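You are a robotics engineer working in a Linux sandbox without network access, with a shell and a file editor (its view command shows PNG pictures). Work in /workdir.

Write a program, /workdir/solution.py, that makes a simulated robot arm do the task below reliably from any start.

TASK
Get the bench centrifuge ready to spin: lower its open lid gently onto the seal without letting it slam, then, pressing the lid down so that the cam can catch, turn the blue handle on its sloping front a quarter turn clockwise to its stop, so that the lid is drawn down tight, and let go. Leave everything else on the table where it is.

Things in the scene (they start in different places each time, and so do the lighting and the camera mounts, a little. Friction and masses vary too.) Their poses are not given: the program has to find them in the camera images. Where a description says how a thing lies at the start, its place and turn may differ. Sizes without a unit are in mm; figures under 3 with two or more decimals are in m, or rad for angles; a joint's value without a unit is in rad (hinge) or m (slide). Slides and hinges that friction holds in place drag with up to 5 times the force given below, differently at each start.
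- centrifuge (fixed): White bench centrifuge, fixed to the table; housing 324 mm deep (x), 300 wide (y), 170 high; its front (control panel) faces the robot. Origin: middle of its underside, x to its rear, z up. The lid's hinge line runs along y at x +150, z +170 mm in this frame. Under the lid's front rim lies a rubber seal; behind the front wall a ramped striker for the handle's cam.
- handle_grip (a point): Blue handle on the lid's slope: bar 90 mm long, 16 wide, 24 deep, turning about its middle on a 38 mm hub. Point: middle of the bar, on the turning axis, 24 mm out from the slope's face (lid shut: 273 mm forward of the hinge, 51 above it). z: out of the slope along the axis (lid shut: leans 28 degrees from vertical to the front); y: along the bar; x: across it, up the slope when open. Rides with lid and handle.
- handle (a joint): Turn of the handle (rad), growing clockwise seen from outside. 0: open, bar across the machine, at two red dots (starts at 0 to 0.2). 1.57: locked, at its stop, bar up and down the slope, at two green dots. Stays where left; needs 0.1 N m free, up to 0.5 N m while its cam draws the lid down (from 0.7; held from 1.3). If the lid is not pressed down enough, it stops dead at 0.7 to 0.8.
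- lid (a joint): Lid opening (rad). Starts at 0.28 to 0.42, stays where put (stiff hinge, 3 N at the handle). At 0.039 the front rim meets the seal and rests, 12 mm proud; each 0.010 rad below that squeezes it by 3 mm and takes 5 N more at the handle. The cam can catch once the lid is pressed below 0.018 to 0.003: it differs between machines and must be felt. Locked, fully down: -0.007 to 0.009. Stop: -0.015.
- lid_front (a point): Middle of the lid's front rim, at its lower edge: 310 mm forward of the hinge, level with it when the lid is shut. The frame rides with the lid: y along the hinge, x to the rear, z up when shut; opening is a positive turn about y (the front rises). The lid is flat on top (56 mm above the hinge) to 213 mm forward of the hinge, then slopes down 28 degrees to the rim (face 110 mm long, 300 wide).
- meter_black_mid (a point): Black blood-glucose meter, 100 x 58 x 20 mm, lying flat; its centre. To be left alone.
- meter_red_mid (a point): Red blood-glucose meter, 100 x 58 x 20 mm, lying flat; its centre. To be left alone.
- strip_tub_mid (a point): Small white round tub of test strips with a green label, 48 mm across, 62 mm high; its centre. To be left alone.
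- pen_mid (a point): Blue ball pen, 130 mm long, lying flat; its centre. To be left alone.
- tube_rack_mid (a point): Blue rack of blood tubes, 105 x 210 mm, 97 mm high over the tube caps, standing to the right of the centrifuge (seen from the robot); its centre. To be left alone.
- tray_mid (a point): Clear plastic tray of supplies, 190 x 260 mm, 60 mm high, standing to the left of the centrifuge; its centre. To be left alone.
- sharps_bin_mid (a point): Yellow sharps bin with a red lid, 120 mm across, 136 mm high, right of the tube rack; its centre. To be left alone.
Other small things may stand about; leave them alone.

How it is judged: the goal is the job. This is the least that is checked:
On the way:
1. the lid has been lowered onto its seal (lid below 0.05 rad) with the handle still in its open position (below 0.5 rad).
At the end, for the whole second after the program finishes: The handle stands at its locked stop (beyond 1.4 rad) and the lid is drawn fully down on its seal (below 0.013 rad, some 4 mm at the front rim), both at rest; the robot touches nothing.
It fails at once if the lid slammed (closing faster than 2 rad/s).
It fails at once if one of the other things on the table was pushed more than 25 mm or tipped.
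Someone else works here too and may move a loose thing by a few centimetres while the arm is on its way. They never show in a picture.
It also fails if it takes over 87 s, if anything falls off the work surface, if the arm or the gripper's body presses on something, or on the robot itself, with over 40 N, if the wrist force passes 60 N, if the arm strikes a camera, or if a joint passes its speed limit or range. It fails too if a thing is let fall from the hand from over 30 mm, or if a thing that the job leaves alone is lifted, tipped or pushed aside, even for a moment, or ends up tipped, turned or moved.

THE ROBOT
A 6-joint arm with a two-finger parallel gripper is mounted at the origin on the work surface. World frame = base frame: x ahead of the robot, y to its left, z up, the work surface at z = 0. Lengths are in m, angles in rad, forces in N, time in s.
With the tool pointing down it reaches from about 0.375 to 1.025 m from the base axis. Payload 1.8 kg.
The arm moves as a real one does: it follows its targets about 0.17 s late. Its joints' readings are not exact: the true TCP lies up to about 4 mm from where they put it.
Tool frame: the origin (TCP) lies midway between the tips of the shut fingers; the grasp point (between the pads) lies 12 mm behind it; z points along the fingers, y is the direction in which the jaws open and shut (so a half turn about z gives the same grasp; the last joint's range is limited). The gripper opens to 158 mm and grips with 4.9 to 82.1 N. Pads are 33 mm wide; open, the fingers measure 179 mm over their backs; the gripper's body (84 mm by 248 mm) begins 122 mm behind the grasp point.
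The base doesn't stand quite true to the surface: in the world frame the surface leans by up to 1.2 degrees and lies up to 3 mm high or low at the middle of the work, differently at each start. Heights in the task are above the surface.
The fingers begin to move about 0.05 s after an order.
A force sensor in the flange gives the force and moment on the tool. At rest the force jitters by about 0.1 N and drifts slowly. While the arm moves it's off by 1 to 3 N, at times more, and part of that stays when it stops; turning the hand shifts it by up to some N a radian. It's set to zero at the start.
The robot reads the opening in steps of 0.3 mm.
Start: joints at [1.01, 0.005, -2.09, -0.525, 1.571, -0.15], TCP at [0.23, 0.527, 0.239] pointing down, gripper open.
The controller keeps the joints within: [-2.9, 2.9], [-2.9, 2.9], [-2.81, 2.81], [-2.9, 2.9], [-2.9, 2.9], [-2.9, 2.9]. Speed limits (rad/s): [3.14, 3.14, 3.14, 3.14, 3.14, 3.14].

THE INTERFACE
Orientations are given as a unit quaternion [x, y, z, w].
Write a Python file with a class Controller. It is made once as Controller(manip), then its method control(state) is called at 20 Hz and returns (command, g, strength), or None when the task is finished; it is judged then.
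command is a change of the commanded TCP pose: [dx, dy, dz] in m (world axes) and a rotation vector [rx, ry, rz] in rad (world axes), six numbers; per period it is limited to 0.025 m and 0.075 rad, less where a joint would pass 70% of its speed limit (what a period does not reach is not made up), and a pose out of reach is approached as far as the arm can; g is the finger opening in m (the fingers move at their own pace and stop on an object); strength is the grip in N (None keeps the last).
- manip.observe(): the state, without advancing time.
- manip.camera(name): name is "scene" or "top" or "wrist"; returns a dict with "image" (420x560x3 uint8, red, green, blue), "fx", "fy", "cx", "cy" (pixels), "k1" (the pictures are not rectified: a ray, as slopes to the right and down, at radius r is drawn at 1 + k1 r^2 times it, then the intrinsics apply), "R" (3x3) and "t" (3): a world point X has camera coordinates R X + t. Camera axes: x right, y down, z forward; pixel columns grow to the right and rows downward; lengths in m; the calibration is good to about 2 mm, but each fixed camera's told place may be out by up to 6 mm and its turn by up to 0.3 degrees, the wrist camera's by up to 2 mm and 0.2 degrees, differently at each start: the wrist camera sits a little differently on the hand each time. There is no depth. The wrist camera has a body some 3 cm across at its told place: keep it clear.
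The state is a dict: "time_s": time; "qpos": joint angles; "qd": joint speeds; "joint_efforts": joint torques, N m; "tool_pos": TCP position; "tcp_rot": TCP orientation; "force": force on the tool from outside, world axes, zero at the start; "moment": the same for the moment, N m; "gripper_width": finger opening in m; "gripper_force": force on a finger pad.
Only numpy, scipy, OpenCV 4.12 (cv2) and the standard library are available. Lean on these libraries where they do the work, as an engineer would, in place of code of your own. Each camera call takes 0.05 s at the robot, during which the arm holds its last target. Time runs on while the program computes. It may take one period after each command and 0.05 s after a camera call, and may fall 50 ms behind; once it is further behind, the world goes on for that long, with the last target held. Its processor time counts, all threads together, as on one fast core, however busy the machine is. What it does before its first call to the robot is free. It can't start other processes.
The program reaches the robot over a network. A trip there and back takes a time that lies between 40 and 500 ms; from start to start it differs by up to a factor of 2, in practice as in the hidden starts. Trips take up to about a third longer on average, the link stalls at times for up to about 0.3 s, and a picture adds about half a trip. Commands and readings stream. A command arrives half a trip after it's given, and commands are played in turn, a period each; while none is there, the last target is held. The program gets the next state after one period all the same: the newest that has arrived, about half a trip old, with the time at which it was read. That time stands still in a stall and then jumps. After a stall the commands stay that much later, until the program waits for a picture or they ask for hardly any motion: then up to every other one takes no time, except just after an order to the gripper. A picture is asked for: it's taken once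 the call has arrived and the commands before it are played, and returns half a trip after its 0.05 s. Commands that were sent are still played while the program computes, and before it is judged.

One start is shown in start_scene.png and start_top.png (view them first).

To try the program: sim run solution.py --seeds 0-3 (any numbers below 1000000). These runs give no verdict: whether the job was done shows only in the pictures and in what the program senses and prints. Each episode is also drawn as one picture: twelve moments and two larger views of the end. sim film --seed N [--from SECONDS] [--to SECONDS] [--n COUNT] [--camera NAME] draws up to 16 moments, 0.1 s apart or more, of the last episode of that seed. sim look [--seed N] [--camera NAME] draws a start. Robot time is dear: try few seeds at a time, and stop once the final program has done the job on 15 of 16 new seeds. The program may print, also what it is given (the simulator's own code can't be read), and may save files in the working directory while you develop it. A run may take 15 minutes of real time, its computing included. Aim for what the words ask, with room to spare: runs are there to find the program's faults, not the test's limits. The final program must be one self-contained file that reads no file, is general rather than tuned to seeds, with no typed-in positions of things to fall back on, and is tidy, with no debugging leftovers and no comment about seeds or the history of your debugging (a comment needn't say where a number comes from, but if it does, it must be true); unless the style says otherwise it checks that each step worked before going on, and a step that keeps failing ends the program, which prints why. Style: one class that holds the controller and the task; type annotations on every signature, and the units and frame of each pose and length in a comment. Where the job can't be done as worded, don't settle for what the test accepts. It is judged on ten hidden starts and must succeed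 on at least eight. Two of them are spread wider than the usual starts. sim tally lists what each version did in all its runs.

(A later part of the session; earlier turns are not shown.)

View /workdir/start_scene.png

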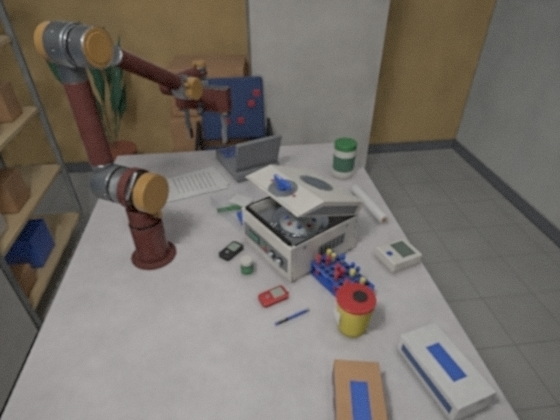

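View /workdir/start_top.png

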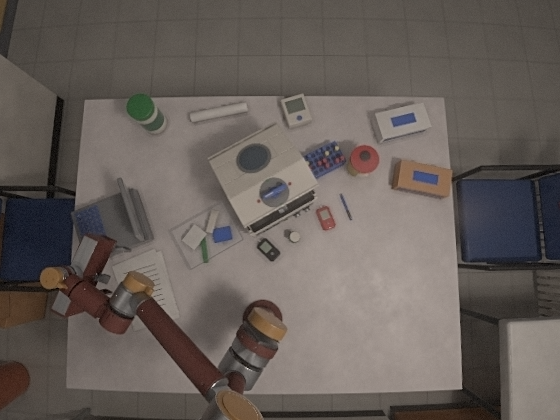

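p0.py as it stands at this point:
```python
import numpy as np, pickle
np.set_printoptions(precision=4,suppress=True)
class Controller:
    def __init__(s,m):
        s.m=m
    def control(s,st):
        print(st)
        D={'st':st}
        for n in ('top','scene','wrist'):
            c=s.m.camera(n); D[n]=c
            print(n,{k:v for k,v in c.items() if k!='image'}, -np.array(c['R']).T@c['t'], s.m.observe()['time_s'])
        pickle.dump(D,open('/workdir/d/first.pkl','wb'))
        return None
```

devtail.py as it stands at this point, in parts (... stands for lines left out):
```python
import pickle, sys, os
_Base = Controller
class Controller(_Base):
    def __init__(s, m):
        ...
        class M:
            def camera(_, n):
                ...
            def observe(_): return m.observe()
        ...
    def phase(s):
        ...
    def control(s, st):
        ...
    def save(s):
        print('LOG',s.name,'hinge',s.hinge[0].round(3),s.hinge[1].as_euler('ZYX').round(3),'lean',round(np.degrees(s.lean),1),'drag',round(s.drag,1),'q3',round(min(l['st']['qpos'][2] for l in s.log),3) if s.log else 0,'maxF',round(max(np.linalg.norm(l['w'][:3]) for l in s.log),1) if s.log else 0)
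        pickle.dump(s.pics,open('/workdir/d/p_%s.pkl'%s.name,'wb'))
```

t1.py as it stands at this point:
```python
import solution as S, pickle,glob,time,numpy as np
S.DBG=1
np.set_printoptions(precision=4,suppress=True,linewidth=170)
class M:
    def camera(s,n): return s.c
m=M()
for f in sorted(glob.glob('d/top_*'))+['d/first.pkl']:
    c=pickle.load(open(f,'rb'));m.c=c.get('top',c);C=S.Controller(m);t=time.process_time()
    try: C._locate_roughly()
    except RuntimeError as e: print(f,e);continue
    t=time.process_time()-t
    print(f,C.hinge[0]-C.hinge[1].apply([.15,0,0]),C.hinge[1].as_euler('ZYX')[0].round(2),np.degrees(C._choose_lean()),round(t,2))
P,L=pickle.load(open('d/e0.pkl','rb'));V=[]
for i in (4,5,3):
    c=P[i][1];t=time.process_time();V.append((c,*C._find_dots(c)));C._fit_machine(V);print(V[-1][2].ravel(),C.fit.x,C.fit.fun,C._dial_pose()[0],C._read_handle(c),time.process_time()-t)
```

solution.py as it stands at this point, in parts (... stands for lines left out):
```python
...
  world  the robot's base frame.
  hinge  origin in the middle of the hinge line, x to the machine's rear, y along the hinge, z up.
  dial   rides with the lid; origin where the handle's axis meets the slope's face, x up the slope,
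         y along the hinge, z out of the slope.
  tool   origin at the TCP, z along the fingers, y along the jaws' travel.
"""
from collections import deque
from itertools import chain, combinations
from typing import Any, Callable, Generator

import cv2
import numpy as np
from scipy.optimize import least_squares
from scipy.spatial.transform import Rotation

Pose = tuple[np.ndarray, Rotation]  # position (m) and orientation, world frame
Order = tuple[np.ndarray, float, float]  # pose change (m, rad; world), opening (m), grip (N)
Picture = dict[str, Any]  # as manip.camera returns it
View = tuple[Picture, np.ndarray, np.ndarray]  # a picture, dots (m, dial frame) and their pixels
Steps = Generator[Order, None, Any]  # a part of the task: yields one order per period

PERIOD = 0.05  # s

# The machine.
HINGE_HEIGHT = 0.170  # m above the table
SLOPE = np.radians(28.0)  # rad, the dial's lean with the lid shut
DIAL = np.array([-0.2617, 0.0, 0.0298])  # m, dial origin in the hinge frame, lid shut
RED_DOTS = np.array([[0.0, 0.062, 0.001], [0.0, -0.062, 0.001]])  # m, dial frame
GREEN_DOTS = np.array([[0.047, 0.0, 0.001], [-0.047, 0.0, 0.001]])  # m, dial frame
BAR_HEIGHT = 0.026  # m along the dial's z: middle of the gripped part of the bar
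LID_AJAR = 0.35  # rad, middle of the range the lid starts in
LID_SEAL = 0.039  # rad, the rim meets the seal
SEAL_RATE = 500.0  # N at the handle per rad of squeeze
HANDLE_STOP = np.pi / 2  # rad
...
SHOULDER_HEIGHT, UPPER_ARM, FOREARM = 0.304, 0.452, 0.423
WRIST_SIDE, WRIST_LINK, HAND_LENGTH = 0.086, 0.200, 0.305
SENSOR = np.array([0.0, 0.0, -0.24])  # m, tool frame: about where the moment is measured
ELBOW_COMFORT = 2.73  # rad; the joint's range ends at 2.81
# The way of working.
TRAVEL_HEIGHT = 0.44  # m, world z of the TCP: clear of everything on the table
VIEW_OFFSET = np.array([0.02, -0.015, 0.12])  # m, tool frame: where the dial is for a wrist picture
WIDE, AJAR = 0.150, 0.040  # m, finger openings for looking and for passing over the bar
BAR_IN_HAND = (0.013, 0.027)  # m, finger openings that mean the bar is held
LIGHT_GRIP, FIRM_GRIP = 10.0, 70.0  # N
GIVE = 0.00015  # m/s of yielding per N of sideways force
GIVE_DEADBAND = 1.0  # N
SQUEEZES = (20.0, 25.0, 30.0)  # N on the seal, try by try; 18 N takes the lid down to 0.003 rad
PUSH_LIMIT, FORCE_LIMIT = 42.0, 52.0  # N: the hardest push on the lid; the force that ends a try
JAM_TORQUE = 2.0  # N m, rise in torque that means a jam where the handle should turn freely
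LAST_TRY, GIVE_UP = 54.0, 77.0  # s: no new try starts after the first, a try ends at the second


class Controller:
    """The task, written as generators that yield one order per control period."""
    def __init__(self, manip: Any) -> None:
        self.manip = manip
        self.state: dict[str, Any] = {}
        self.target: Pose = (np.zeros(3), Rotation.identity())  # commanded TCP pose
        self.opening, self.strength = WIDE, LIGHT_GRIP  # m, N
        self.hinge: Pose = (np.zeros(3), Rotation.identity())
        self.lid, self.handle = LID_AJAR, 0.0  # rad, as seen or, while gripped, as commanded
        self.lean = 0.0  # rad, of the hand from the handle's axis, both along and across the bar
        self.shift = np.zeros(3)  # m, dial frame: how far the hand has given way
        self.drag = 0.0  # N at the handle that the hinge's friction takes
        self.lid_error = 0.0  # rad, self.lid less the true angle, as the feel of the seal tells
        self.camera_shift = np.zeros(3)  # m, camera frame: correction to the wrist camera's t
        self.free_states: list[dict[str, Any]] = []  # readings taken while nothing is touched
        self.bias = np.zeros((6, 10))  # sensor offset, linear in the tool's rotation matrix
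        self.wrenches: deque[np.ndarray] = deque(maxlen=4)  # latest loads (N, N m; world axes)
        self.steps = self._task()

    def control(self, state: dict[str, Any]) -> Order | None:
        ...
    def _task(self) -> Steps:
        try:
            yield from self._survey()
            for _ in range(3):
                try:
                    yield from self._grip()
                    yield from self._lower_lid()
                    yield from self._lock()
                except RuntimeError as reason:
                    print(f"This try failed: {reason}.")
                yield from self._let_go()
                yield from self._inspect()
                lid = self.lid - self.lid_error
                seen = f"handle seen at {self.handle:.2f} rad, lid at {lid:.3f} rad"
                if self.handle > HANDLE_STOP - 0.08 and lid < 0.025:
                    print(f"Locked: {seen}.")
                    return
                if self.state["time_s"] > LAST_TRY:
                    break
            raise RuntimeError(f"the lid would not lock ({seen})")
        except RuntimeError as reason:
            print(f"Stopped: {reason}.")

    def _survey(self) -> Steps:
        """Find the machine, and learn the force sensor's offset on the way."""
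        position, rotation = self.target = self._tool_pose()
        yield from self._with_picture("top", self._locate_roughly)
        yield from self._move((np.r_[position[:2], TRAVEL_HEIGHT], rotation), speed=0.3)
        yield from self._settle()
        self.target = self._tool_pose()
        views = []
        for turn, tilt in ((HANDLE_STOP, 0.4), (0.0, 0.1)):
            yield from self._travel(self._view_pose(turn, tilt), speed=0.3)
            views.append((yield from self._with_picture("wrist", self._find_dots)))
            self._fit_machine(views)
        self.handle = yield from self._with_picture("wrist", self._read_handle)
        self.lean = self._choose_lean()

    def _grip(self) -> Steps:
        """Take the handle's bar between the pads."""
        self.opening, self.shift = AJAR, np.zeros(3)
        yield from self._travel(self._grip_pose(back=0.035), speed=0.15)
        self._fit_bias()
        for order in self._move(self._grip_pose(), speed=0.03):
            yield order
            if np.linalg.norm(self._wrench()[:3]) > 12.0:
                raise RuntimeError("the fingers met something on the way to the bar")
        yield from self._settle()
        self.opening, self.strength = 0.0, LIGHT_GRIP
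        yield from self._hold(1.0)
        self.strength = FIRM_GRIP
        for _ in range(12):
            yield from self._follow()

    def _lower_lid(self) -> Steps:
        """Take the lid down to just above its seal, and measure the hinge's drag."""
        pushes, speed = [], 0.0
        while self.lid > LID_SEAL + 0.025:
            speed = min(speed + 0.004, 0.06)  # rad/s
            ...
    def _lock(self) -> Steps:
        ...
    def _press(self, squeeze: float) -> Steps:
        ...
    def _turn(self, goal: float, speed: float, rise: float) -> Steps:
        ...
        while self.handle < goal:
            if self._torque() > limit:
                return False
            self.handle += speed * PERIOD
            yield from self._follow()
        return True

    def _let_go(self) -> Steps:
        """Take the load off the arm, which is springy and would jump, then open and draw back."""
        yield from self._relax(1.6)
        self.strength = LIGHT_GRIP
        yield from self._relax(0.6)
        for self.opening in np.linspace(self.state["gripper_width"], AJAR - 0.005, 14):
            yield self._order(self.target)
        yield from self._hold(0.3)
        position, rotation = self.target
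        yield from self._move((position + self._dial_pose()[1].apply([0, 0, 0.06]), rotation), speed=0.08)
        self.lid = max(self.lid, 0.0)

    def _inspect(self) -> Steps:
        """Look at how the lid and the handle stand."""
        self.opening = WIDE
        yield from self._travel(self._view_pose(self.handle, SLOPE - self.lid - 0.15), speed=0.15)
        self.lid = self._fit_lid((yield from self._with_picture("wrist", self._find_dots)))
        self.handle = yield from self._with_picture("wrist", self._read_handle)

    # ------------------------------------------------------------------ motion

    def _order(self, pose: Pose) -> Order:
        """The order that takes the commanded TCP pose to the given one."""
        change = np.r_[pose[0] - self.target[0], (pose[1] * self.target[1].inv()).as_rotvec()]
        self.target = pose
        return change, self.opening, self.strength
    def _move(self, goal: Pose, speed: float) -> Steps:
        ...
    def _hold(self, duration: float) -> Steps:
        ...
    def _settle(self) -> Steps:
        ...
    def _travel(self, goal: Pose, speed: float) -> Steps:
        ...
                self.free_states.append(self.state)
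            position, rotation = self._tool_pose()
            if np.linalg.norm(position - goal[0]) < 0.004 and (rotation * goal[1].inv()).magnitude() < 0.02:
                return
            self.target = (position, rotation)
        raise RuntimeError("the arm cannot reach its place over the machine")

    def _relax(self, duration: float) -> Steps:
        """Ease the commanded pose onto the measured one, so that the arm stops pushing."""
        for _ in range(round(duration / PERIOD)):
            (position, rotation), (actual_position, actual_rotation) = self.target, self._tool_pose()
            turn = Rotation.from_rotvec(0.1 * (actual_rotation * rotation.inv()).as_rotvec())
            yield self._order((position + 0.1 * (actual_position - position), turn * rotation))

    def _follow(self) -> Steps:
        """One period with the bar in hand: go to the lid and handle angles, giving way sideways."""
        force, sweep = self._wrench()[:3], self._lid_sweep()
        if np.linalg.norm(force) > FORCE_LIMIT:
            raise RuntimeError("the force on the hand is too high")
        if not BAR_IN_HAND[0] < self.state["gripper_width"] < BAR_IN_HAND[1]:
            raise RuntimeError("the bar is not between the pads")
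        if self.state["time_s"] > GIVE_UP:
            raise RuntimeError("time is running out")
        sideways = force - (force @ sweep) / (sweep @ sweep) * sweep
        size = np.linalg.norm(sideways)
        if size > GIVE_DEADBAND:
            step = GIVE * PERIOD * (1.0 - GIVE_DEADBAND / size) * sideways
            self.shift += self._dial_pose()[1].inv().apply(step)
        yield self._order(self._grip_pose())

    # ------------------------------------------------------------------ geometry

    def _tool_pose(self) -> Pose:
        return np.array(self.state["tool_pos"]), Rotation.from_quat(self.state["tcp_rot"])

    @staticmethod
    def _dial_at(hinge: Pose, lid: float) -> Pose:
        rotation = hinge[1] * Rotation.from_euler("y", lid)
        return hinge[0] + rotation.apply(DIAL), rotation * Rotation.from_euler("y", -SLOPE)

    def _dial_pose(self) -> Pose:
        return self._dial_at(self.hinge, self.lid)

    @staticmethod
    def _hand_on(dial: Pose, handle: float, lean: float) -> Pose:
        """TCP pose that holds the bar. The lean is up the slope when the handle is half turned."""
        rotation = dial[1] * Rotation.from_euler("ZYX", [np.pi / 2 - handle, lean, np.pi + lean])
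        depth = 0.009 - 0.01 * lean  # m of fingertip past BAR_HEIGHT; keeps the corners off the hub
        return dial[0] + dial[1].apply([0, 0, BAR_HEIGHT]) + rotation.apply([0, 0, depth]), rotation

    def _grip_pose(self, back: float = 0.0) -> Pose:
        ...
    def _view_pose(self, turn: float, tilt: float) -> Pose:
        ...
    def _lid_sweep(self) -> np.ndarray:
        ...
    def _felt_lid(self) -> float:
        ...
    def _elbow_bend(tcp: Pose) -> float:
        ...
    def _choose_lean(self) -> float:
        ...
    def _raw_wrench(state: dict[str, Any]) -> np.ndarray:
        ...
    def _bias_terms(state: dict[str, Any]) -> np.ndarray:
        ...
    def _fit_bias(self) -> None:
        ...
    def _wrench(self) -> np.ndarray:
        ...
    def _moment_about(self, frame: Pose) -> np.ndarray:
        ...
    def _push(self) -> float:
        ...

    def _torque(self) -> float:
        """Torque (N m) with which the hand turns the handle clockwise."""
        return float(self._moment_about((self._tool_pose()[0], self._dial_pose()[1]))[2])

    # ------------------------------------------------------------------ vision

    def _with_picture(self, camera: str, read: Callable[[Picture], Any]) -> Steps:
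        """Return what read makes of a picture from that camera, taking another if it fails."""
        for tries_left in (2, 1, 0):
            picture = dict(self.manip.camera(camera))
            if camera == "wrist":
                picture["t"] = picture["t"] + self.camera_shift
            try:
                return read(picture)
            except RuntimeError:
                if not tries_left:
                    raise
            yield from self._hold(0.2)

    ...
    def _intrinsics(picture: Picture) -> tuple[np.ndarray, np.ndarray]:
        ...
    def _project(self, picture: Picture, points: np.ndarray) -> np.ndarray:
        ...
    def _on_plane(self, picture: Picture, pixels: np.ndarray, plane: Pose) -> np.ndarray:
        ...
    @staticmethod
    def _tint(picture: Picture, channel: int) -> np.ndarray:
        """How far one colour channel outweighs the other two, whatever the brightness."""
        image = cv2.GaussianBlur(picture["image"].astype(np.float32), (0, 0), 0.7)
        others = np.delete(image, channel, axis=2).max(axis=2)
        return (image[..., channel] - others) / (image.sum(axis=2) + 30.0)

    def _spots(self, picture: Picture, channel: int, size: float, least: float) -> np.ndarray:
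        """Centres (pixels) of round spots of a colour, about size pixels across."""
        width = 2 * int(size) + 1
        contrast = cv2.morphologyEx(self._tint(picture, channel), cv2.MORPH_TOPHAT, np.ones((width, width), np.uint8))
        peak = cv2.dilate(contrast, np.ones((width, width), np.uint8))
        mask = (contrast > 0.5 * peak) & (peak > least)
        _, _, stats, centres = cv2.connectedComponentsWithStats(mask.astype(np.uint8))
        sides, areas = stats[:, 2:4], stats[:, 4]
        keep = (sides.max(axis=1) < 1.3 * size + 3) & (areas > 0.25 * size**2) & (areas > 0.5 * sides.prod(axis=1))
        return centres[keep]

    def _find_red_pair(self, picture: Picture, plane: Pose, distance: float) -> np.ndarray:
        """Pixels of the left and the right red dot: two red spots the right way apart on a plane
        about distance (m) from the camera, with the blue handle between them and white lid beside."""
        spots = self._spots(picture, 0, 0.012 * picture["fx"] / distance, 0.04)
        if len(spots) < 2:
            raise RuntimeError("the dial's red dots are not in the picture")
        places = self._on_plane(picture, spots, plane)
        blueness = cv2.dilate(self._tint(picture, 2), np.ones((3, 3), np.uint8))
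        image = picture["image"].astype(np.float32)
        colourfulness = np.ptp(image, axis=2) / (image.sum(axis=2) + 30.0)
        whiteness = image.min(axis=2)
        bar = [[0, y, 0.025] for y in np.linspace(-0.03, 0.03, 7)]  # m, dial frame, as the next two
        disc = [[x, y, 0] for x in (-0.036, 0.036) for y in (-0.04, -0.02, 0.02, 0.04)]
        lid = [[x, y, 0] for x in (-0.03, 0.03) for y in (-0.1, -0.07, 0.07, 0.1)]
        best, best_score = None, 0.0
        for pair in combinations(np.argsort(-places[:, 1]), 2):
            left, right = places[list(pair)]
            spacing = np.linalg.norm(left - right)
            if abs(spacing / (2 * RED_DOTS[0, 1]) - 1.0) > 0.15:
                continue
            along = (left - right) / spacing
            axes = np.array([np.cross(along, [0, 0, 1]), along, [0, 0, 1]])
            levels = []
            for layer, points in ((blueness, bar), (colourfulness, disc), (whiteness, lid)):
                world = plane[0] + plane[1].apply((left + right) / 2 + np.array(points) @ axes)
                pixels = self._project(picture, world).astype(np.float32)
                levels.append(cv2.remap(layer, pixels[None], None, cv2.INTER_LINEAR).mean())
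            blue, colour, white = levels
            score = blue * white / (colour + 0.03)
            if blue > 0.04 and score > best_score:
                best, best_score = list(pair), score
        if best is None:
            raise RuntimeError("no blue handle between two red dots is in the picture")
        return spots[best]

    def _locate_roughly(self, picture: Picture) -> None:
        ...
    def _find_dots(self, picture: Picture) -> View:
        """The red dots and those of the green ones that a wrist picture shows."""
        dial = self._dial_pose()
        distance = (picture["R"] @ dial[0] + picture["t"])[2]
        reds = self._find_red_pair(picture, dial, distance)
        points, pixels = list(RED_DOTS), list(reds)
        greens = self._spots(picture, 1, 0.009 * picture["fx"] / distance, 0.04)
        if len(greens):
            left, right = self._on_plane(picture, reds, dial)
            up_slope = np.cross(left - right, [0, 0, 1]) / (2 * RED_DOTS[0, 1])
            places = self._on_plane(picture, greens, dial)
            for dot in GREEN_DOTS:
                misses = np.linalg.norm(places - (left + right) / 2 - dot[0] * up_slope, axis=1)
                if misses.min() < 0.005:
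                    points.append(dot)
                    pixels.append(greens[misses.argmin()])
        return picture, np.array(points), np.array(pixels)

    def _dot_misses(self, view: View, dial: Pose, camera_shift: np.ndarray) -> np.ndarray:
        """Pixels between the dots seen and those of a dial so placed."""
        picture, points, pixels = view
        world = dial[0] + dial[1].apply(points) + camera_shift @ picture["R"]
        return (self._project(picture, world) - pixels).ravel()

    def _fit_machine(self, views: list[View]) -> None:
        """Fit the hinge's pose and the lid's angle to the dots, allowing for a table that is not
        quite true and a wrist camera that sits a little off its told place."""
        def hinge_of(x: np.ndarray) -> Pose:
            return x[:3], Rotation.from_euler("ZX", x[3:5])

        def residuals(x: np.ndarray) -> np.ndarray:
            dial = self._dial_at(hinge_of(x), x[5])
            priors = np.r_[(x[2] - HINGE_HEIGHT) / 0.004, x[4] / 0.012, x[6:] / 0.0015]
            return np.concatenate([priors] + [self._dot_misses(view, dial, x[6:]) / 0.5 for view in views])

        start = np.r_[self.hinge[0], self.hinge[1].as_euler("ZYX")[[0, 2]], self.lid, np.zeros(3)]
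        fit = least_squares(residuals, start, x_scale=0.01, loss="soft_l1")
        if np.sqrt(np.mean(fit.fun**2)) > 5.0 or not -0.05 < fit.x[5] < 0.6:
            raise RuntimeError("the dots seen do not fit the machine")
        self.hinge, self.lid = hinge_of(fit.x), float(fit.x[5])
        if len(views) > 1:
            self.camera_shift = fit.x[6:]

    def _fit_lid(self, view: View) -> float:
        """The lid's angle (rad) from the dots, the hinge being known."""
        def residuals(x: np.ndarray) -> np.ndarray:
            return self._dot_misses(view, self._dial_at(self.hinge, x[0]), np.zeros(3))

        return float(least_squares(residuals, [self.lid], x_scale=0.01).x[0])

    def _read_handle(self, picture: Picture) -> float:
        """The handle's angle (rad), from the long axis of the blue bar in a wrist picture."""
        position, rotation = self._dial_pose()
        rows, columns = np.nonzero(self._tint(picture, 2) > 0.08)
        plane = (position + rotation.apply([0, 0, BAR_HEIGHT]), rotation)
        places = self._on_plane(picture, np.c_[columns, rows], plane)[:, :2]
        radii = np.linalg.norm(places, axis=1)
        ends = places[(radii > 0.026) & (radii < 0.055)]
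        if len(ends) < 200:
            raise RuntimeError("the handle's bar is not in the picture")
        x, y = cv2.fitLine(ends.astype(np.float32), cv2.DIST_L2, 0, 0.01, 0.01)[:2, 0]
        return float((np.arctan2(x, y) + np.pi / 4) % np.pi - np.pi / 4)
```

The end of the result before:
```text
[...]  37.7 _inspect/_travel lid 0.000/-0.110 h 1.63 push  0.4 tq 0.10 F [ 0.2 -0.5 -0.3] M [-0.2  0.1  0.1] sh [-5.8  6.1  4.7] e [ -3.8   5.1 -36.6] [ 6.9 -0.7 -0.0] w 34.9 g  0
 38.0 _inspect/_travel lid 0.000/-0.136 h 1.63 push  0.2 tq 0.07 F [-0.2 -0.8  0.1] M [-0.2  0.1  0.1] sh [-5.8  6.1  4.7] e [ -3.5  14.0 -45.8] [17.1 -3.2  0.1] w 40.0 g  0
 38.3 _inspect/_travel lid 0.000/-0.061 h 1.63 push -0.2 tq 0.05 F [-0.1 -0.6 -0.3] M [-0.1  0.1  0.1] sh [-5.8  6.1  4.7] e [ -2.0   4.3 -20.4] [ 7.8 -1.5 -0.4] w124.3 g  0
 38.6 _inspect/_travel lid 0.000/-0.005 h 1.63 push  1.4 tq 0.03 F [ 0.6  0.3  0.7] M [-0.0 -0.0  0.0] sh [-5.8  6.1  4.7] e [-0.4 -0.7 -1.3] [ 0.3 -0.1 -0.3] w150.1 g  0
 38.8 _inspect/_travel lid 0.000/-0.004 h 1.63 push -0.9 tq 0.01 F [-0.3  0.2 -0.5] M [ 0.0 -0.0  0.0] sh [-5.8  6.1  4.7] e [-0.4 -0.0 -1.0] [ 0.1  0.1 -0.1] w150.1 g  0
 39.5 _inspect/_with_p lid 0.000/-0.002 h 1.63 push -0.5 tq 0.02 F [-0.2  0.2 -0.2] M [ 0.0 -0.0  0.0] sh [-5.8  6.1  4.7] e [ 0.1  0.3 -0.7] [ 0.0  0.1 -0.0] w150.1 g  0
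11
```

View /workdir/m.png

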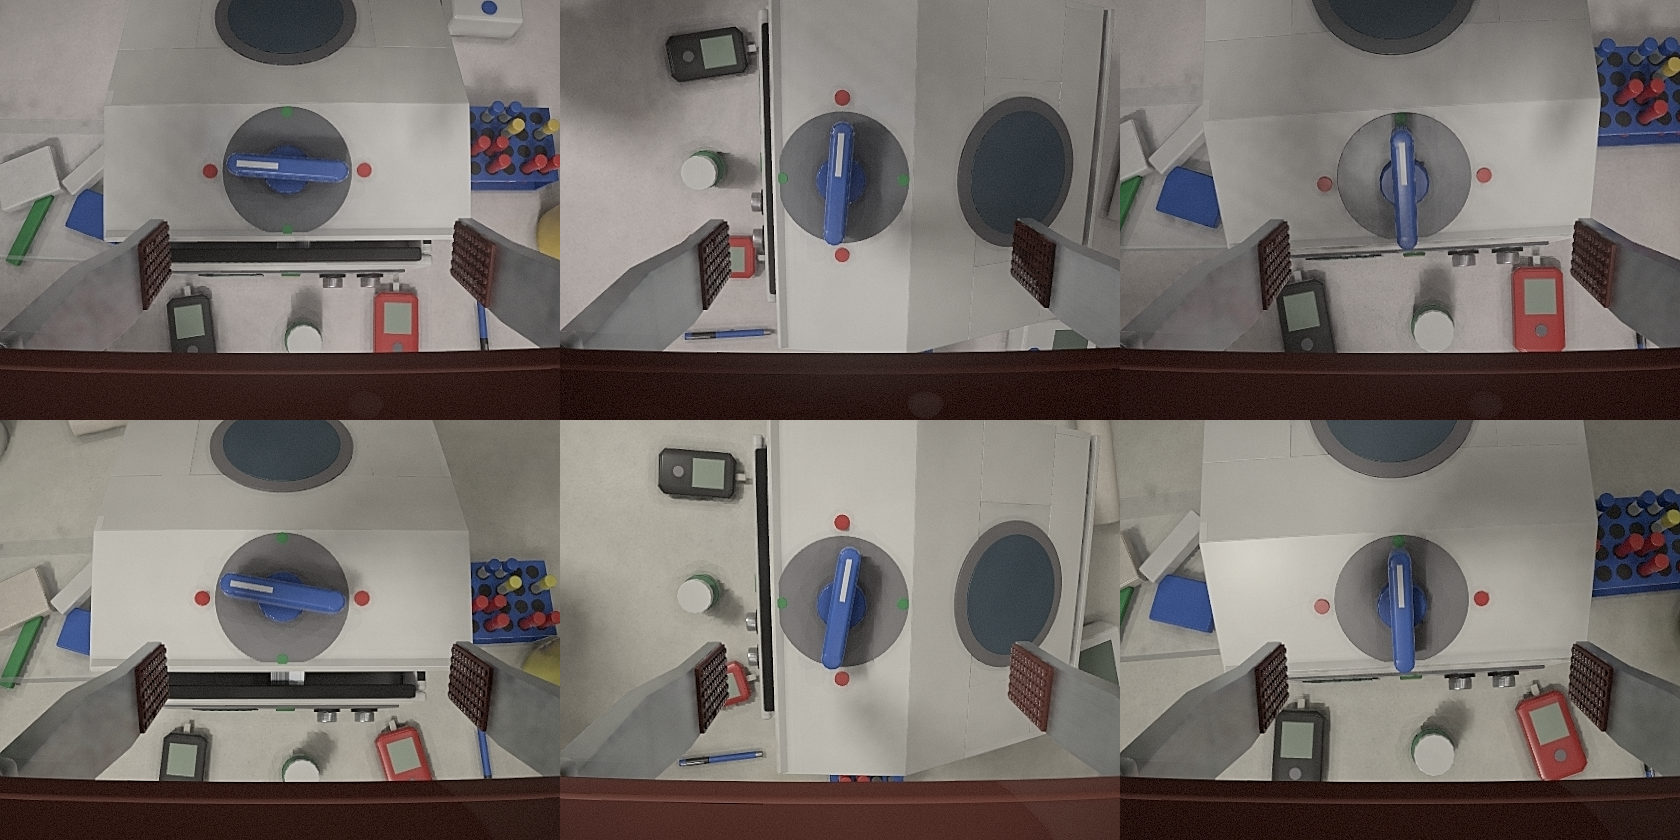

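```bash
cd /workdir; cat > edit2.py <<'E'
s=open('solution.py').read()
def between(a,b,new):
    global s
    i=s.index(a); j=s.index(b,i) if b else len(s); s=s[:i]+new+s[j:]
def rep(a,b):
    global s
    assert a in s,a
    s=s.replace(a,b)
between("    def _survey","    def _grip(",'''    def _survey(self) -> Steps:
        """Find the machine, and learn the force sensor's offset on the way."""
        position, rotation = self.target = self._tool_pose()
        for tries_left in (2, 1, 0):
            try:
                self._locate_roughly(self.manip.camera("top"))
                break
            except RuntimeError:
                if not tries_left:
                    raise
        yield from self._move((np.r_[position[:2], TRAVEL_HEIGHT], rotation), speed=0.3)
        yield from self._settle()
        self.target = self._tool_pose()
        yield from self._look(HANDLE_STOP, 0.4, self._fit_machine)
        yield from self._look(0.0, 0.1, self._fit_machine)
        self.lean = self._choose_lean()

    def _look(self, turn: float, tilt: float, fit: Callable[[View], None]) -> Steps:
        """Measure the dial and the handle with the wrist camera; from another angle if need be."""
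        for tries_left, extra_tilt in ((2, 0.0), (1, -0.15), (0, -0.3)):
            yield from self._travel(self._view_pose(turn, tilt + extra_tilt), speed=0.3)
            picture = self.manip.camera("wrist")
            try:
                fit(self._find_dots(picture))
                self.handle = self._read_handle(picture)
                return
            except RuntimeError:
                if not tries_left:
                    raise

''')
between("    def _let_go","    # ------------------------------------------------------------------ motion",'''    def _let_go(self) -> Steps:
        """Take the load off the hand, so that the springy arm will not jump, then open and draw back."""
        outward = self._dial_pose()[1].apply([0, 0, 1])
        for _ in range(80):
            if np.linalg.norm(self._wrench()[:3]) < 5.0:
                break
            yield self._yielding_order(np.zeros(3))
        self.strength = LIGHT_GRIP
        for opening in np.linspace(self.state["gripper_width"], AJAR, 20):
            self.opening = float(opening)
            yield self._yielding_order(0.008 * outward)
        position, rotation = self.target
        yield from self._move((position + 0.05 * outward, rotation), speed=0.07)
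        self.opening, self.lid = WIDE, max(self.lid, 0.0)

''')
rep("                yield from self._inspect()\n","                yield from self._look(self.handle, SLOPE - self.lid - 0.15, self._fit_lid)\n")
between("    def _relax","    def _follow",'''    def _yielding_order(self, drift: np.ndarray) -> Order:
        """An order that gives way to the whole force on the hand and adds a drift (m/s, world)."""
        position, rotation = self.target
        turn = Rotation.from_rotvec(0.05 * (self._tool_pose()[1] * rotation.inv()).as_rotvec())
        return self._order((position + (UNLOAD_GIVE * self._wrench()[:3] + drift) * PERIOD, turn * rotation))

''')
rep("GIVE_DEADBAND = 1.0  # N\n","GIVE_DEADBAND = 1.0  # N\nUNLOAD_GIVE = 0.0005  # m/s of yielding per N while letting go\n")
between("    def _with_picture","    @staticmethod\n    def _intrinsics","")
rep("        self.camera_shift = np.zeros(3)  # m, camera frame: correction to the wrist camera's t\n","        self.views: list[View] = []  # of the lid as it was found\n        self.camera_shift = np.zeros(3)  # m, camera frame: correction to the wrist camera's t\n")
rep("def _fit_machine(self, views: list[View]) -> None:","def _fit_machine(self, latest: View) -> None:")
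rep('''        def hinge_of(''','''        views = self.views + [latest]

        def hinge_of(''')
rep('''        if len(views) > 1:
            self.camera_shift = fit.x[6:]
''','''        self.views, self.camera_shift = views, fit.x[6:]
''')
rep('''def _fit_lid(self, view: View) -> float:
        """The lid's angle (rad) from the dots, the hinge being known."""''','''def _fit_lid(self, view: View) -> None:
        """Fit the lid's angle to the dots, the hinge being known."""''')
rep("x[0]), np.zeros(3))","x[0]), self.camera_shift)")
rep("return float(least_squares(","self.lid = float(least_squares(")
rep("        bar = [[0, y, 0.025] for y in np.linspace(-0.03, 0.03, 7)]  # m, dial frame, as the next two\n","        hub = [[x, y, 0.02] for x in (-0.008, 0, 0.008) for y in (-0.012, 0, 0.012)]  # m, dial frame\n")
rep("(blueness, bar)","(blueness, hub)")
rep("if blue > 0.04 and","if blue > 0.025 and")
between("        rows, columns = np.nonzero(self._tint","        if len(ends)",'''        steps = np.arange(-0.052, 0.0521, 0.0008)
        places = np.stack(np.meshgrid(steps, steps, [BAR_HEIGHT]), axis=-1)[:, :, 0]  # m, dial frame
        pixels = self._project(picture, position + rotation.apply(places.reshape(-1, 3)))
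        pixels = pixels.reshape(len(steps), len(steps), 2).astype(np.float32)
        blueness = cv2.remap(self._tint(picture, 2), pixels, None, cv2.INTER_LINEAR)
        radii = np.linalg.norm(places[..., :2], axis=2)
        ring = (radii > 0.026) & (radii < 0.052)
        ends = places[ring & (blueness > max(0.03, 0.35 * np.percentile(blueness[ring], 97)))][:, :2]
''')
open('solution.py','w').write(s)
E
python3 edit2.py; mkdir -p looks; for s in $(seq 100 159); do f=$(sim look --seed $s --camera top | cut -d' ' -f2); mv $f looks/$s.png; done
cat > t2.py <<'E'
import pickle,glob,time,numpy as np,cv2
src=open('solution.py').read().replace("            if blue > 0.025 and","            SC.append((score if blue>.025 else 0,blue,pair))\n            if blue > 0.025 and")
S={'SC':[]};exec(src,S)
np.set_printoptions(precision=3,suppress=True,linewidth=170)
c0=pickle.load(open('d/first.pkl','rb'))['top'];tiles=[]
for f in sorted(glob.glob('d/top_*'))+sorted(glob.glob('looks/*')):
    c=pickle.load(open(f,'rb')) if f.endswith('pkl') else dict(c0,image=cv2.imread(f)[...,::-1].copy())
    C=S['Controller'](None);S['SC'].clear()
    try: C._locate_roughly(c)
    except RuntimeError as e: print(f,e,S['SC']);continue
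    sc=sorted(S['SC'])[::-1]
    o=C.hinge[0]-C.hinge[1].apply([.15,0,0])
    print(f,o[:2],C.hinge[1].as_euler('ZYX')[0].round(2),[(round(a),round(float(b),2)) for a,b,_ in sc[:2]])
for n in ('ddad7c','1f2f2d'):
    P=pickle.load(open('d/p_%s.pkl'%n,'rb'));C=S['Controller'](None);C._locate_roughly(P[0][1])
    for i,p in enumerate(P[1:]):
        S['SC'].clear();t=time.process_time()
        if i==3: C.lid=0
        v=C._find_dots(p[1]);(C._fit_machine if i<3 else C._fit_lid)(v);print(n,len(v[1]),C.lid,C._read_handle(p[1]),C.camera_shift*1e3,max(S['SC'])[:2],time.process_time()-t)
E
python3 t2.py
```

```text
d/top_01.pkl [ 0.617 -0.011] 0.25 [(366, 0.13), (59, 0.06)]
d/top_02.pkl [0.556 0.044] 0.34 [(312, 0.12), (0, -0.01)]
d/top_03.pkl [ 0.597 -0.011] -0.17 [(302, 0.14), (121, 0.11)]
d/top_04.pkl [ 0.59  -0.025] 0.11 [(275, 0.12), (62, 0.06)]
d/top_05.pkl [ 0.622 -0.043] 0.16 [(402, 0.15), (52, 0.06)]
d/top_06.pkl [ 0.58  -0.031] -0.2 [(193, 0.09), (0, -0.03)]
d/top_07.pkl [ 0.565 -0.029] -0.04 [(422, 0.14), (0, -0.02)]
d/top_08.pkl [0.56  0.021] 0.25 [(303, 0.13), (45, 0.06)]
d/top_09.pkl [ 0.566 -0.012] 0.25 [(237, 0.12), (58, 0.06)]
d/top_10.pkl [0.557 0.016] -0.04 [(388, 0.15), (108, 0.09)]
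d/top_11.pkl [0.616 0.007] -0.04 [(266, 0.1), (32, 0.04)]
d/top_12.pkl [0.581 0.028] 0.61 [(394, 0.13), (56, 0.05)]
d/top_13.pkl [0.63  0.063] 0.39 [(297, 0.11), (0, -0.04)]
d/top_14.pkl [ 0.59  -0.025] 0.23 [(326, 0.14), (0, -0.02)]
d/top_15.pkl [ 0.59  -0.025] 0.23 [(326, 0.14), (0, -0.02)]
looks/100.png [0.607 0.046] 0.09 [(259, 0.09), (0, 0.01)]
looks/101.png [ 0.64  -0.141] -0.07 [(386, 0.15), (93, 0.09)]
looks/102.png [ 0.633 -0.058] -0.02 [(225, 0.1), (0, -0.04)]
looks/103.png [ 0.585 -0.117] 0.13 [(142, 0.1), (81, 0.08)]
looks/104.png [ 0.562 -0.132] -0.12 [(384, 0.14), (87, 0.1)]
looks/105.png [0.59  0.004] -0.04 [(306, 0.13), (29, 0.03)]
looks/106.png [ 0.644 -0.074] -0.13 [(427, 0.13), (50, 0.06)]
looks/107.png [0.607 0.026] -0.15 [(361, 0.14), (75, 0.07)]
looks/108.png [ 0.552 -0.06 ] -0.08 [(509, 0.15), (132, 0.12)]
looks/109.png [ 0.595 -0.148] -0.29 [(427, 0.15), (81, 0.09)]
looks/110.png [ 0.584 -0.13 ] -0.09 [(381, 0.15), (58, 0.04)]
looks/111.png [ 0.56  -0.046] -0.45 [(302, 0.14), (29, 0.03)]
looks/112.png [ 0.618 -0.021] -0.24 [(215, 0.12), (47, 0.05)]
looks/113.png [ 0.58  -0.114] 0.11 [(292, 0.1), (47, 0.04)]
looks/114.png [ 0.633 -0.202] -0.11 [(340, 0.15), (49, 0.06)]
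looks/115.png [ 0.626 -0.013] 0.15 [(299, 0.13), (0, -0.03)]
looks/116.png [ 0.604 -0.056] -0.19 [(256, 0.11), (0, -0.05)]
looks/117.png [ 0.594 -0.046] -0.0 [(323, 0.15), (0, 0.01)]
looks/118.png [ 0.613 -0.079] -0.09 [(372, 0.15), (0, 0.02)]
looks/119.png [ 0.593 -0.028] -0.17 [(517, 0.16), (156, 0.11)]
looks/120.png [ 0.575 -0.087] -0.03 [(445, 0.15), (86, 0.09)]
looks/121.png [0.568 0.026] -0.03 [(176, 0.09), (29, 0.03)]
looks/122.png [0.581 0.004] 0.19 [(227, 0.09), (38, 0.03)]
looks/123.png [ 0.614 -0.082] -0.19 [(372, 0.13), (64, 0.06)]
looks/124.png [0.631 0.018] 0.41 [(262, 0.12), (85, 0.08)]
looks/125.png [0.596 0.01 ] 0.48 [(366, 0.12), (0, 0.02)]
looks/126.png [ 0.597 -0.025] 0.17 [(331, 0.13), (85, 0.06)]
looks/127.png [ 0.562 -0.017] 0.21 [(240, 0.11), (0, -0.04)]
looks/128.png [ 0.581 -0.087] -0.33 [(415, 0.14), (83, 0.07)]
looks/129.png [ 0.6  -0.04] 0.08 [(459, 0.15), (88, 0.07)]
looks/130.png [ 0.575 -0.055] 0.0 [(342, 0.12), (43, 0.06)]
looks/131.png [ 0.607 -0.113] -0.1 [(250, 0.13), (39, 0.04)]
looks/132.png [ 0.592 -0.059] -0.11 [(278, 0.11), (36, 0.04)]
looks/133.png [ 0.567 -0.024] 0.32 [(263, 0.11), (0, -0.02)]
looks/134.png [ 0.643 -0.035] -0.18 [(423, 0.15), (122, 0.08)]
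looks/135.png [ 0.618 -0.051] 0.25 [(336, 0.13), (35, 0.03)]
looks/136.png [ 0.591 -0.052] 0.22 [(255, 0.11), (69, 0.08)]
looks/137.png [ 0.597 -0.068] -0.13 [(349, 0.13), (66, 0.05)]
looks/138.png [ 0.601 -0.065] 0.11 [(180, 0.09), (0, 0.0)]
looks/139.png [ 0.568 -0.066] -0.26 [(240, 0.1), (76, 0.07)]
looks/140.png [ 0.583 -0.106] -0.07 [(323, 0.12), (55, 0.05)]
looks/141.png [0.635 0.025] 0.05 [(343, 0.13), (70, 0.1)]
looks/142.png [ 0.611 -0.133] -0.35 [(229, 0.1), (0, 0.0)]
looks/143.png [ 0.607 -0.09 ] -0.16 [(223, 0.11), (0, -0.04)]
looks/144.png [ 0.555 -0.048] -0.18 [(151, 0.08), (0, 0.02)]
looks/145.png [ 0.567 -0.163] -0.16 [(353, 0.13), (44, 0.05)]
looks/146.png [0.571 0.003] -0.35 [(184, 0.09), (0, 0.01)]
looks/147.png [ 0.638 -0.098] -0.25 [(418, 0.15), (0, -0.01)]
looks/148.png [ 0.551 -0.104] -0.17 [(357, 0.16), (35, 0.05)]
looks/149.png [ 0.539 -0.203] -0.43 [(372, 0.14), (0, -0.03)]
looks/150.png [ 0.6   -0.046] 0.24 [(356, 0.13), (39, 0.04)]
looks/151.png no blue handle between two red dots is in the picture []
looks/152.png [0.602 0.001] 0.14 [(267, 0.12), (56, 0.06)]
looks/153.png [ 0.62  -0.034] -0.08 [(279, 0.1), (0, -0.04)]
looks/154.png [ 0.559 -0.025] 0.26 [(422, 0.14), (93, 0.08)]
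looks/155.png [ 0.617 -0.103] 0.22 [(305, 0.13), (0, -0.02)]
looks/156.png [ 0.573 -0.065] 0.2 [(294, 0.13), (0, 0.02)]
looks/157.png [ 0.589 -0.011] -0.03 [(385, 0.14), (49, 0.07)]
looks/158.png no blue handle between two red dots is in the picture [(0, np.float32(-0.034262113), (np.int64(4), np.int64(1))), (0, np.float32(0.00282004), (np.int64(1), np.int64(0)))]
looks/159.png [ 0.578 -0.056] -0.16 [(270, 0.12), (75, 0.06)]
ddad7c 4 0.3051567555347089 0.07119554281234741 [ 0.    -0.032 -0.164] (np.float32(569.1938), np.float32(0.14726137)) 0.13214827599999968
ddad7c 4 0.2994170559309581 0.08206337690353394 [ 0.161 -0.737 -0.285] (np.float32(567.33234), np.float32(0.13907965)) 0.12415937399999954
ddad7c 4 0.29747658372263747 0.08151620626449585 [ 0.13  -0.748 -0.312] (np.float32(574.8098), np.float32(0.13957132)) 0.14026168000000006
ddad7c 3 -0.002201325437171702 1.5719716548919678 [ 0.13  -0.748 -0.312] (np.float32(234.76463), np.float32(0.06907999)) 0.09654793300000009
ddad7c 3 -0.0019116368598473372 1.5727605819702148 [ 0.13  -0.748 -0.312] (np.float32(227.91975), np.float32(0.068115816)) 0.09593622600000007
ddad7c 3 -0.0018963408766099366 1.572981595993042 [ 0.13  -0.748 -0.312] (np.float32(234.22002), np.float32(0.06892101)) 0.09531427800000003
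1f2f2d 4 0.35512504716407856 0.16971749067306519 [ 0.    -0.041 -0.21 ] (np.float32(616.74994), np.float32(0.16339073)) 0.10835941299999963
1f2f2d 4 0.35192820134201097 0.17059838771820068 [-1.502  0.747 -0.057] (np.float32(642.7081), np.float32(0.17384431)) 0.12055812700000068
1f2f2d 4 0.35110817253145093 0.17113572359085083 [-1.534  0.751 -0.056] (np.float32(633.8012), np.float32(0.17328307)) 0.14104113399999996
1f2f2d 3 -0.0032671313463699886 1.5751917362213135 [-1.534  0.751 -0.056] (np.float32(483.78476), np.float32(0.14789765)) 0.09046523399999984
1f2f2d 3 -0.00355520991292435 1.5741288661956787 [-1.534  0.751 -0.056] (np.float32(487.54636), np.float32(0.1481341)) 0.09054113100000016
```

```bash
cd /workdir; python3 -c "
import cv2,numpy as np,pickle,solution as S
C=S.Controller(None);T=[];U=[]
for n in (151,158,103,144):
    im=cv2.imread('looks/%d.png'%n);p={'image':im[...,::-1].copy()}
    t=C._tint(p,0);sp=C._spots(p,0,3.5,.04)
    a=cv2.resize(im[140:240,220:330],None,fx=4,fy=4,interpolation=cv2.INTER_NEAREST)
    for x,y in sp: cv2.circle(a,(int((x-220)*4+2),int((y-140)*4+2)),12,(0,255,255))
    T.append(a);U.append(cv2.resize(np.clip(t[140:240,220:330]*1500+60,0,255).astype('u1'),None,fx=4,fy=4,interpolation=cv2.INTER_NEAREST)[...,None].repeat(3,2))
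cv2.imwrite('m.png',np.vstack([np.hstack(T),np.hstack(U)]))"
```

View /workdir/m.png

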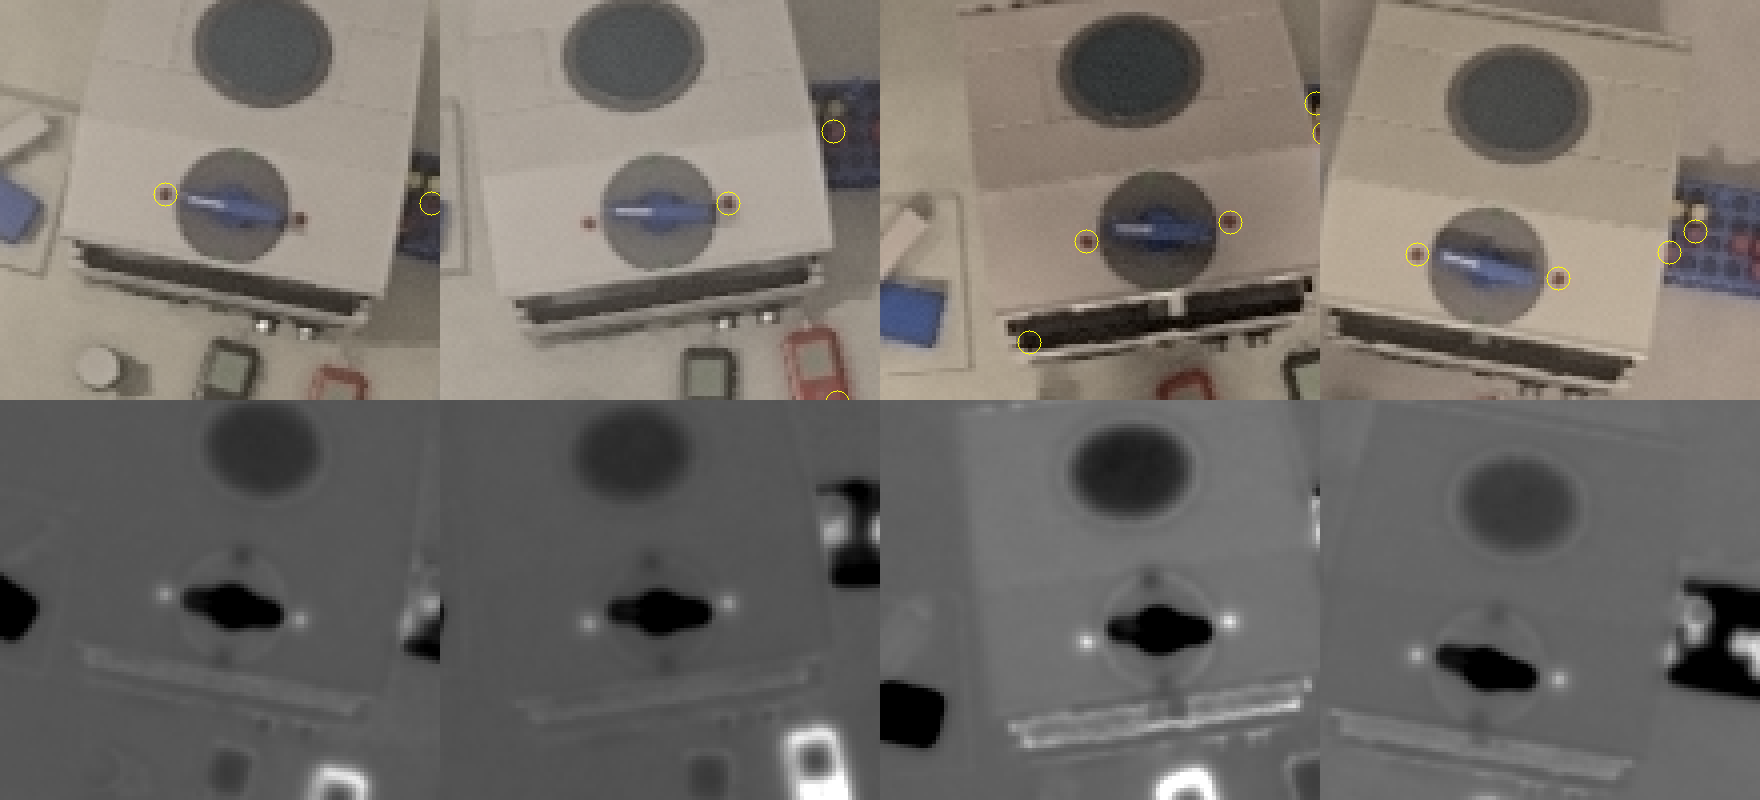

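```bash
cd /workdir; cat > edit3.py <<'E'
s=open('solution.py').read()
def rep(a,b):
    global s
    assert a in s,a
    s=s.replace(a,b)
rep('''    @staticmethod
    def _intrinsics''','''    def _picture(self, camera: str) -> Picture:
        """A picture, smoothed a little and with the light's colour cast taken out."""
        picture = self.manip.camera(camera)
        image = cv2.GaussianBlur(picture["image"].astype(np.float32), (0, 0), 0.7)
        pixels = image[::4, ::4].reshape(-1, 3)
        brightness = pixels.sum(axis=1)
        white = np.median(pixels[brightness >= np.percentile(brightness, 70)], axis=0)
        return {**picture, "image": image * (white.mean() / white)}

    @staticmethod
    def _intrinsics''')
rep('self.manip.camera("top")','self._picture("top")');rep('self.manip.camera("wrist")','self._picture("wrist")')
rep('''        image = cv2.GaussianBlur(picture["image"].astype(np.float32), (0, 0), 0.7)
        others''','''        image = picture["image"]
        others''')
rep('''image = picture["image"].astype(np.float32)\n''','''image = picture["image"]\n''')
rep("size: float, least: float)","size: float)");rep("(peak > least)","(peak > 0.02)");rep(" / distance, 0.04)"," / distance)")
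rep('''        for pair in combinations(np.argsort(-places[:, 1]), 2):
            left, right = places[list(pair)]
            spacing = np.linalg.norm(left - right)
            if abs(spacing / (2 * RED_DOTS[0, 1]) - 1.0) > 0.15:
                continue
            along = (left - right) / spacing
''','''        spacings = cdist(places, places)
        fitting = np.abs(spacings / (2 * RED_DOTS[0, 1]) - 1.0) < 0.13
        for pair in np.argwhere(fitting & (places[:, None, 1] > places[None, :, 1])):
            left, right = places[pair]
            along = (left - right) / spacings[tuple(pair)]
''')
rep("list(pair), score","pair, score")
rep("from itertools import chain, combinations","from itertools import chain");rep("from scipy.spatial.transform","from scipy.spatial.distance import cdist\nfrom scipy.spatial.transform")
rep("Picture = dict[str, Any]  # as manip.camera returns it","Picture = dict[str, Any]  # image and calibration, keyed as manip.camera returns them")
open('solution.py','w').write(s)
s=open('t2.py').read()
s=s.replace("c0=pickle","class M:\n    def camera(s,n): return s.c\ndef pre(c):\n    m=M();m.c=c;return S['Controller'](m)._picture('x')\nc0=pickle").replace("_locate_roughly(c)","_locate_roughly(pre(c))").replace("_locate_roughly(P[0][1])","_locate_roughly(pre(P[0][1]));P=[(p[0],pre(p[1])) for p in P]").replace("blue,pair))","blue,tuple(pair)))").replace("sc[:2]])","sc[:2]],len(sc))")
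open('t2.py','w').write(s)
E
python3 edit3.py; python3 t2.py
```

```text
d/top_01.pkl [ 0.617 -0.011] 0.25 [(647, 0.16), (78, 0.09)] 36
d/top_02.pkl [0.556 0.044] 0.34 [(533, 0.15), (39, 0.08)] 44
d/top_03.pkl [ 0.598 -0.011] -0.16 [(739, 0.16), (84, 0.1)] 41
d/top_04.pkl [ 0.59  -0.026] 0.11 [(563, 0.15), (159, 0.13)] 29
d/top_05.pkl [ 0.622 -0.043] 0.16 [(631, 0.17), (84, 0.11)] 40
d/top_06.pkl [ 0.58  -0.031] -0.21 [(451, 0.12), (26, 0.12)] 63
d/top_07.pkl [ 0.565 -0.03 ] -0.04 [(603, 0.17), (127, 0.13)] 59
d/top_08.pkl [0.56  0.021] 0.25 [(517, 0.16), (63, 0.09)] 61
d/top_09.pkl [ 0.566 -0.013] 0.24 [(601, 0.16), (138, 0.12)] 78
d/top_10.pkl [0.557 0.016] -0.04 [(662, 0.18), (109, 0.12)] 48
d/top_11.pkl [0.617 0.008] -0.03 [(468, 0.13), (141, 0.12)] 41
d/top_12.pkl [0.582 0.026] 0.61 [(623, 0.16), (87, 0.09)] 26
d/top_13.pkl [0.63  0.063] 0.4 [(535, 0.13), (143, 0.08)] 16
d/top_14.pkl [ 0.59  -0.025] 0.24 [(572, 0.16), (127, 0.07)] 40
d/top_15.pkl [ 0.59  -0.025] 0.24 [(572, 0.16), (127, 0.07)] 40
looks/100.png [0.606 0.046] 0.09 [(438, 0.12), (0, 0.01)] 13
looks/101.png [ 0.64  -0.141] -0.07 [(656, 0.18), (225, 0.14)] 55
looks/102.png [ 0.633 -0.058] -0.02 [(492, 0.12), (101, 0.07)] 29
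looks/103.png [ 0.585 -0.117] 0.13 [(474, 0.14), (380, 0.15)] 87
looks/104.png [ 0.562 -0.132] -0.13 [(803, 0.16), (68, 0.1)] 113
looks/105.png [0.59  0.004] -0.04 [(579, 0.15), (65, 0.14)] 46
looks/106.png [ 0.644 -0.074] -0.13 [(575, 0.16), (76, 0.11)] 20
looks/107.png [0.607 0.026] -0.15 [(593, 0.17), (45, 0.12)] 69
looks/108.png [ 0.552 -0.06 ] -0.08 [(519, 0.17), (200, 0.16)] 42
looks/109.png [ 0.595 -0.148] -0.29 [(706, 0.17), (197, 0.15)] 31
looks/110.png [ 0.584 -0.13 ] -0.09 [(708, 0.18), (202, 0.1)] 73
looks/111.png [ 0.56  -0.046] -0.45 [(663, 0.17), (54, 0.13)] 54
looks/112.png [ 0.618 -0.021] -0.24 [(594, 0.15), (19, 0.09)] 73
looks/113.png [ 0.579 -0.114] 0.11 [(502, 0.12), (173, 0.1)] 32
looks/114.png [ 0.633 -0.202] -0.11 [(573, 0.18), (90, 0.1)] 57
looks/115.png [ 0.626 -0.012] 0.15 [(594, 0.17), (153, 0.17)] 35
looks/116.png [ 0.604 -0.056] -0.2 [(618, 0.14), (54, 0.04)] 16
looks/117.png [ 0.593 -0.045] 0.01 [(813, 0.17), (80, 0.09)] 26
looks/118.png [ 0.614 -0.08 ] -0.09 [(572, 0.18), (82, 0.08)] 48
looks/119.png [ 0.593 -0.028] -0.16 [(705, 0.18), (85, 0.09)] 24
looks/120.png [ 0.575 -0.087] -0.03 [(662, 0.17), (104, 0.11)] 26
looks/121.png [0.568 0.025] -0.03 [(498, 0.12), (60, 0.03)] 67
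looks/122.png [0.581 0.004] 0.19 [(393, 0.12), (0, 0.02)] 21
looks/123.png [ 0.613 -0.081] -0.2 [(582, 0.15), (109, 0.11)] 34
looks/124.png [0.631 0.018] 0.41 [(650, 0.15), (551, 0.19)] 79
looks/125.png [0.597 0.01 ] 0.48 [(507, 0.14), (13, 0.05)] 12
looks/126.png [ 0.597 -0.025] 0.17 [(612, 0.15), (177, 0.11)] 40
looks/127.png [ 0.562 -0.018] 0.21 [(507, 0.13), (66, 0.05)] 24
looks/128.png [ 0.581 -0.086] -0.32 [(744, 0.16), (0, 0.01)] 33
looks/129.png [ 0.6  -0.04] 0.08 [(561, 0.17), (126, 0.1)] 67
looks/130.png [ 0.575 -0.054] 0.01 [(522, 0.15), (168, 0.15)] 56
looks/131.png [ 0.607 -0.113] -0.1 [(541, 0.16), (150, 0.12)] 145
looks/132.png [ 0.592 -0.059] -0.1 [(499, 0.16), (135, 0.13)] 28
looks/133.png [ 0.567 -0.024] 0.32 [(556, 0.13), (44, 0.04)] 30
looks/134.png [ 0.643 -0.035] -0.18 [(579, 0.18), (130, 0.13)] 43
looks/135.png [ 0.618 -0.051] 0.25 [(508, 0.16), (137, 0.09)] 24
looks/136.png [ 0.59  -0.051] 0.22 [(554, 0.13), (183, 0.14)] 54
looks/137.png [ 0.597 -0.068] -0.13 [(570, 0.16), (89, 0.09)] 39
looks/138.png [ 0.601 -0.066] 0.1 [(380, 0.12), (4, 0.03)] 34
looks/139.png [ 0.567 -0.065] -0.25 [(479, 0.14), (112, 0.1)] 28
looks/140.png [ 0.583 -0.106] -0.07 [(505, 0.15), (194, 0.13)] 38
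looks/141.png [0.634 0.025] 0.04 [(514, 0.17), (84, 0.12)] 54
looks/142.png [ 0.611 -0.133] -0.35 [(570, 0.13), (59, 0.05)] 34
looks/143.png [ 0.607 -0.09 ] -0.16 [(451, 0.14), (78, 0.05)] 55
looks/144.png [ 0.554 -0.048] -0.19 [(519, 0.12), (26, 0.1)] 63
looks/145.png [ 0.567 -0.163] -0.16 [(615, 0.16), (149, 0.12)] 36
looks/146.png [0.571 0.003] -0.35 [(479, 0.12), (63, 0.07)] 34
looks/147.png [ 0.638 -0.098] -0.25 [(652, 0.17), (176, 0.14)] 86
looks/148.png [ 0.551 -0.104] -0.17 [(716, 0.19), (128, 0.1)] 57
looks/149.png [ 0.538 -0.204] -0.44 [(637, 0.16), (129, 0.06)] 61
looks/150.png [ 0.6   -0.047] 0.23 [(481, 0.16), (178, 0.13)] 64
looks/151.png [ 0.606 -0.107] -0.2 [(403, 0.12), (50, 0.04)] 12
looks/152.png [0.602 0.002] 0.15 [(602, 0.15), (151, 0.08)] 48
looks/153.png [ 0.62  -0.033] -0.07 [(443, 0.14), (80, 0.05)] 29
looks/154.png [ 0.559 -0.026] 0.26 [(641, 0.17), (192, 0.14)] 47
looks/155.png [ 0.617 -0.103] 0.22 [(616, 0.15), (42, 0.03)] 44
looks/156.png [ 0.573 -0.066] 0.2 [(532, 0.16), (197, 0.13)] 81
looks/157.png [ 0.589 -0.011] -0.02 [(763, 0.17), (27, 0.11)] 34
looks/158.png [ 0.602 -0.066] 0.13 [(430, 0.11), (0, 0.01)] 5
looks/159.png [ 0.578 -0.056] -0.16 [(439, 0.16), (49, 0.06)] 32
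ddad7c 4 0.3055613980802044 0.07248562574386597 [ 0.    -0.028 -0.144] (np.float32(571.9949), np.float32(0.15748103)) 0.12313658500000013
ddad7c 4 0.29829721996265973 0.08467680215835571 [ 0.115 -0.728 -0.285] (np.float32(543.57074), np.float32(0.1488391)) 0.11501758200000012
ddad7c 4 0.2956797334972964 0.08373838663101196 [ 0.085 -0.738 -0.322] (np.float32(550.87177), np.float32(0.14932406)) 0.12210250600000006
ddad7c 3 -0.004153310753516435 1.5763134956359863 [ 0.085 -0.738 -0.322] (np.float32(268.4012), np.float32(0.07912887)) 0.08730590799999938
ddad7c 3 -0.004397196526499812 1.5752975940704346 [ 0.085 -0.738 -0.322] (np.float32(266.70932), np.float32(0.07821965)) 0.08795359400000002
ddad7c 3 -0.004264332908742968 1.5752370357513428 [ 0.085 -0.738 -0.322] (np.float32(266.05853), np.float32(0.07885634)) 0.08692189000000017
1f2f2d 4 0.3564387068899616 0.16809910535812378 [ 0.    -0.041 -0.211] (np.float32(783.3917), np.float32(0.18722358)) 0.11121962100000005
1f2f2d 4 0.353339236053194 0.1711050271987915 [-1.485  0.806 -0.052] (np.float32(808.0774), np.float32(0.1982242)) 0.11434896199999933
1f2f2d 4 0.3518287021015551 0.17147833108901978 [-1.52   0.796 -0.062] (np.float32(803.5897), np.float32(0.19798356)) 0.13702250199999888
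1f2f2d 3 -0.0018583378293315907 1.5747199058532715 [-1.52   0.796 -0.062] (np.float32(739.7166), np.float32(0.16669509)) 0.08721538400000028
1f2f2d 3 -0.002312321248624002 1.5728271007537842 [-1.52   0.796 -0.062] (np.float32(743.19073), np.float32(0.16664624)) 0.0868368420000003
```

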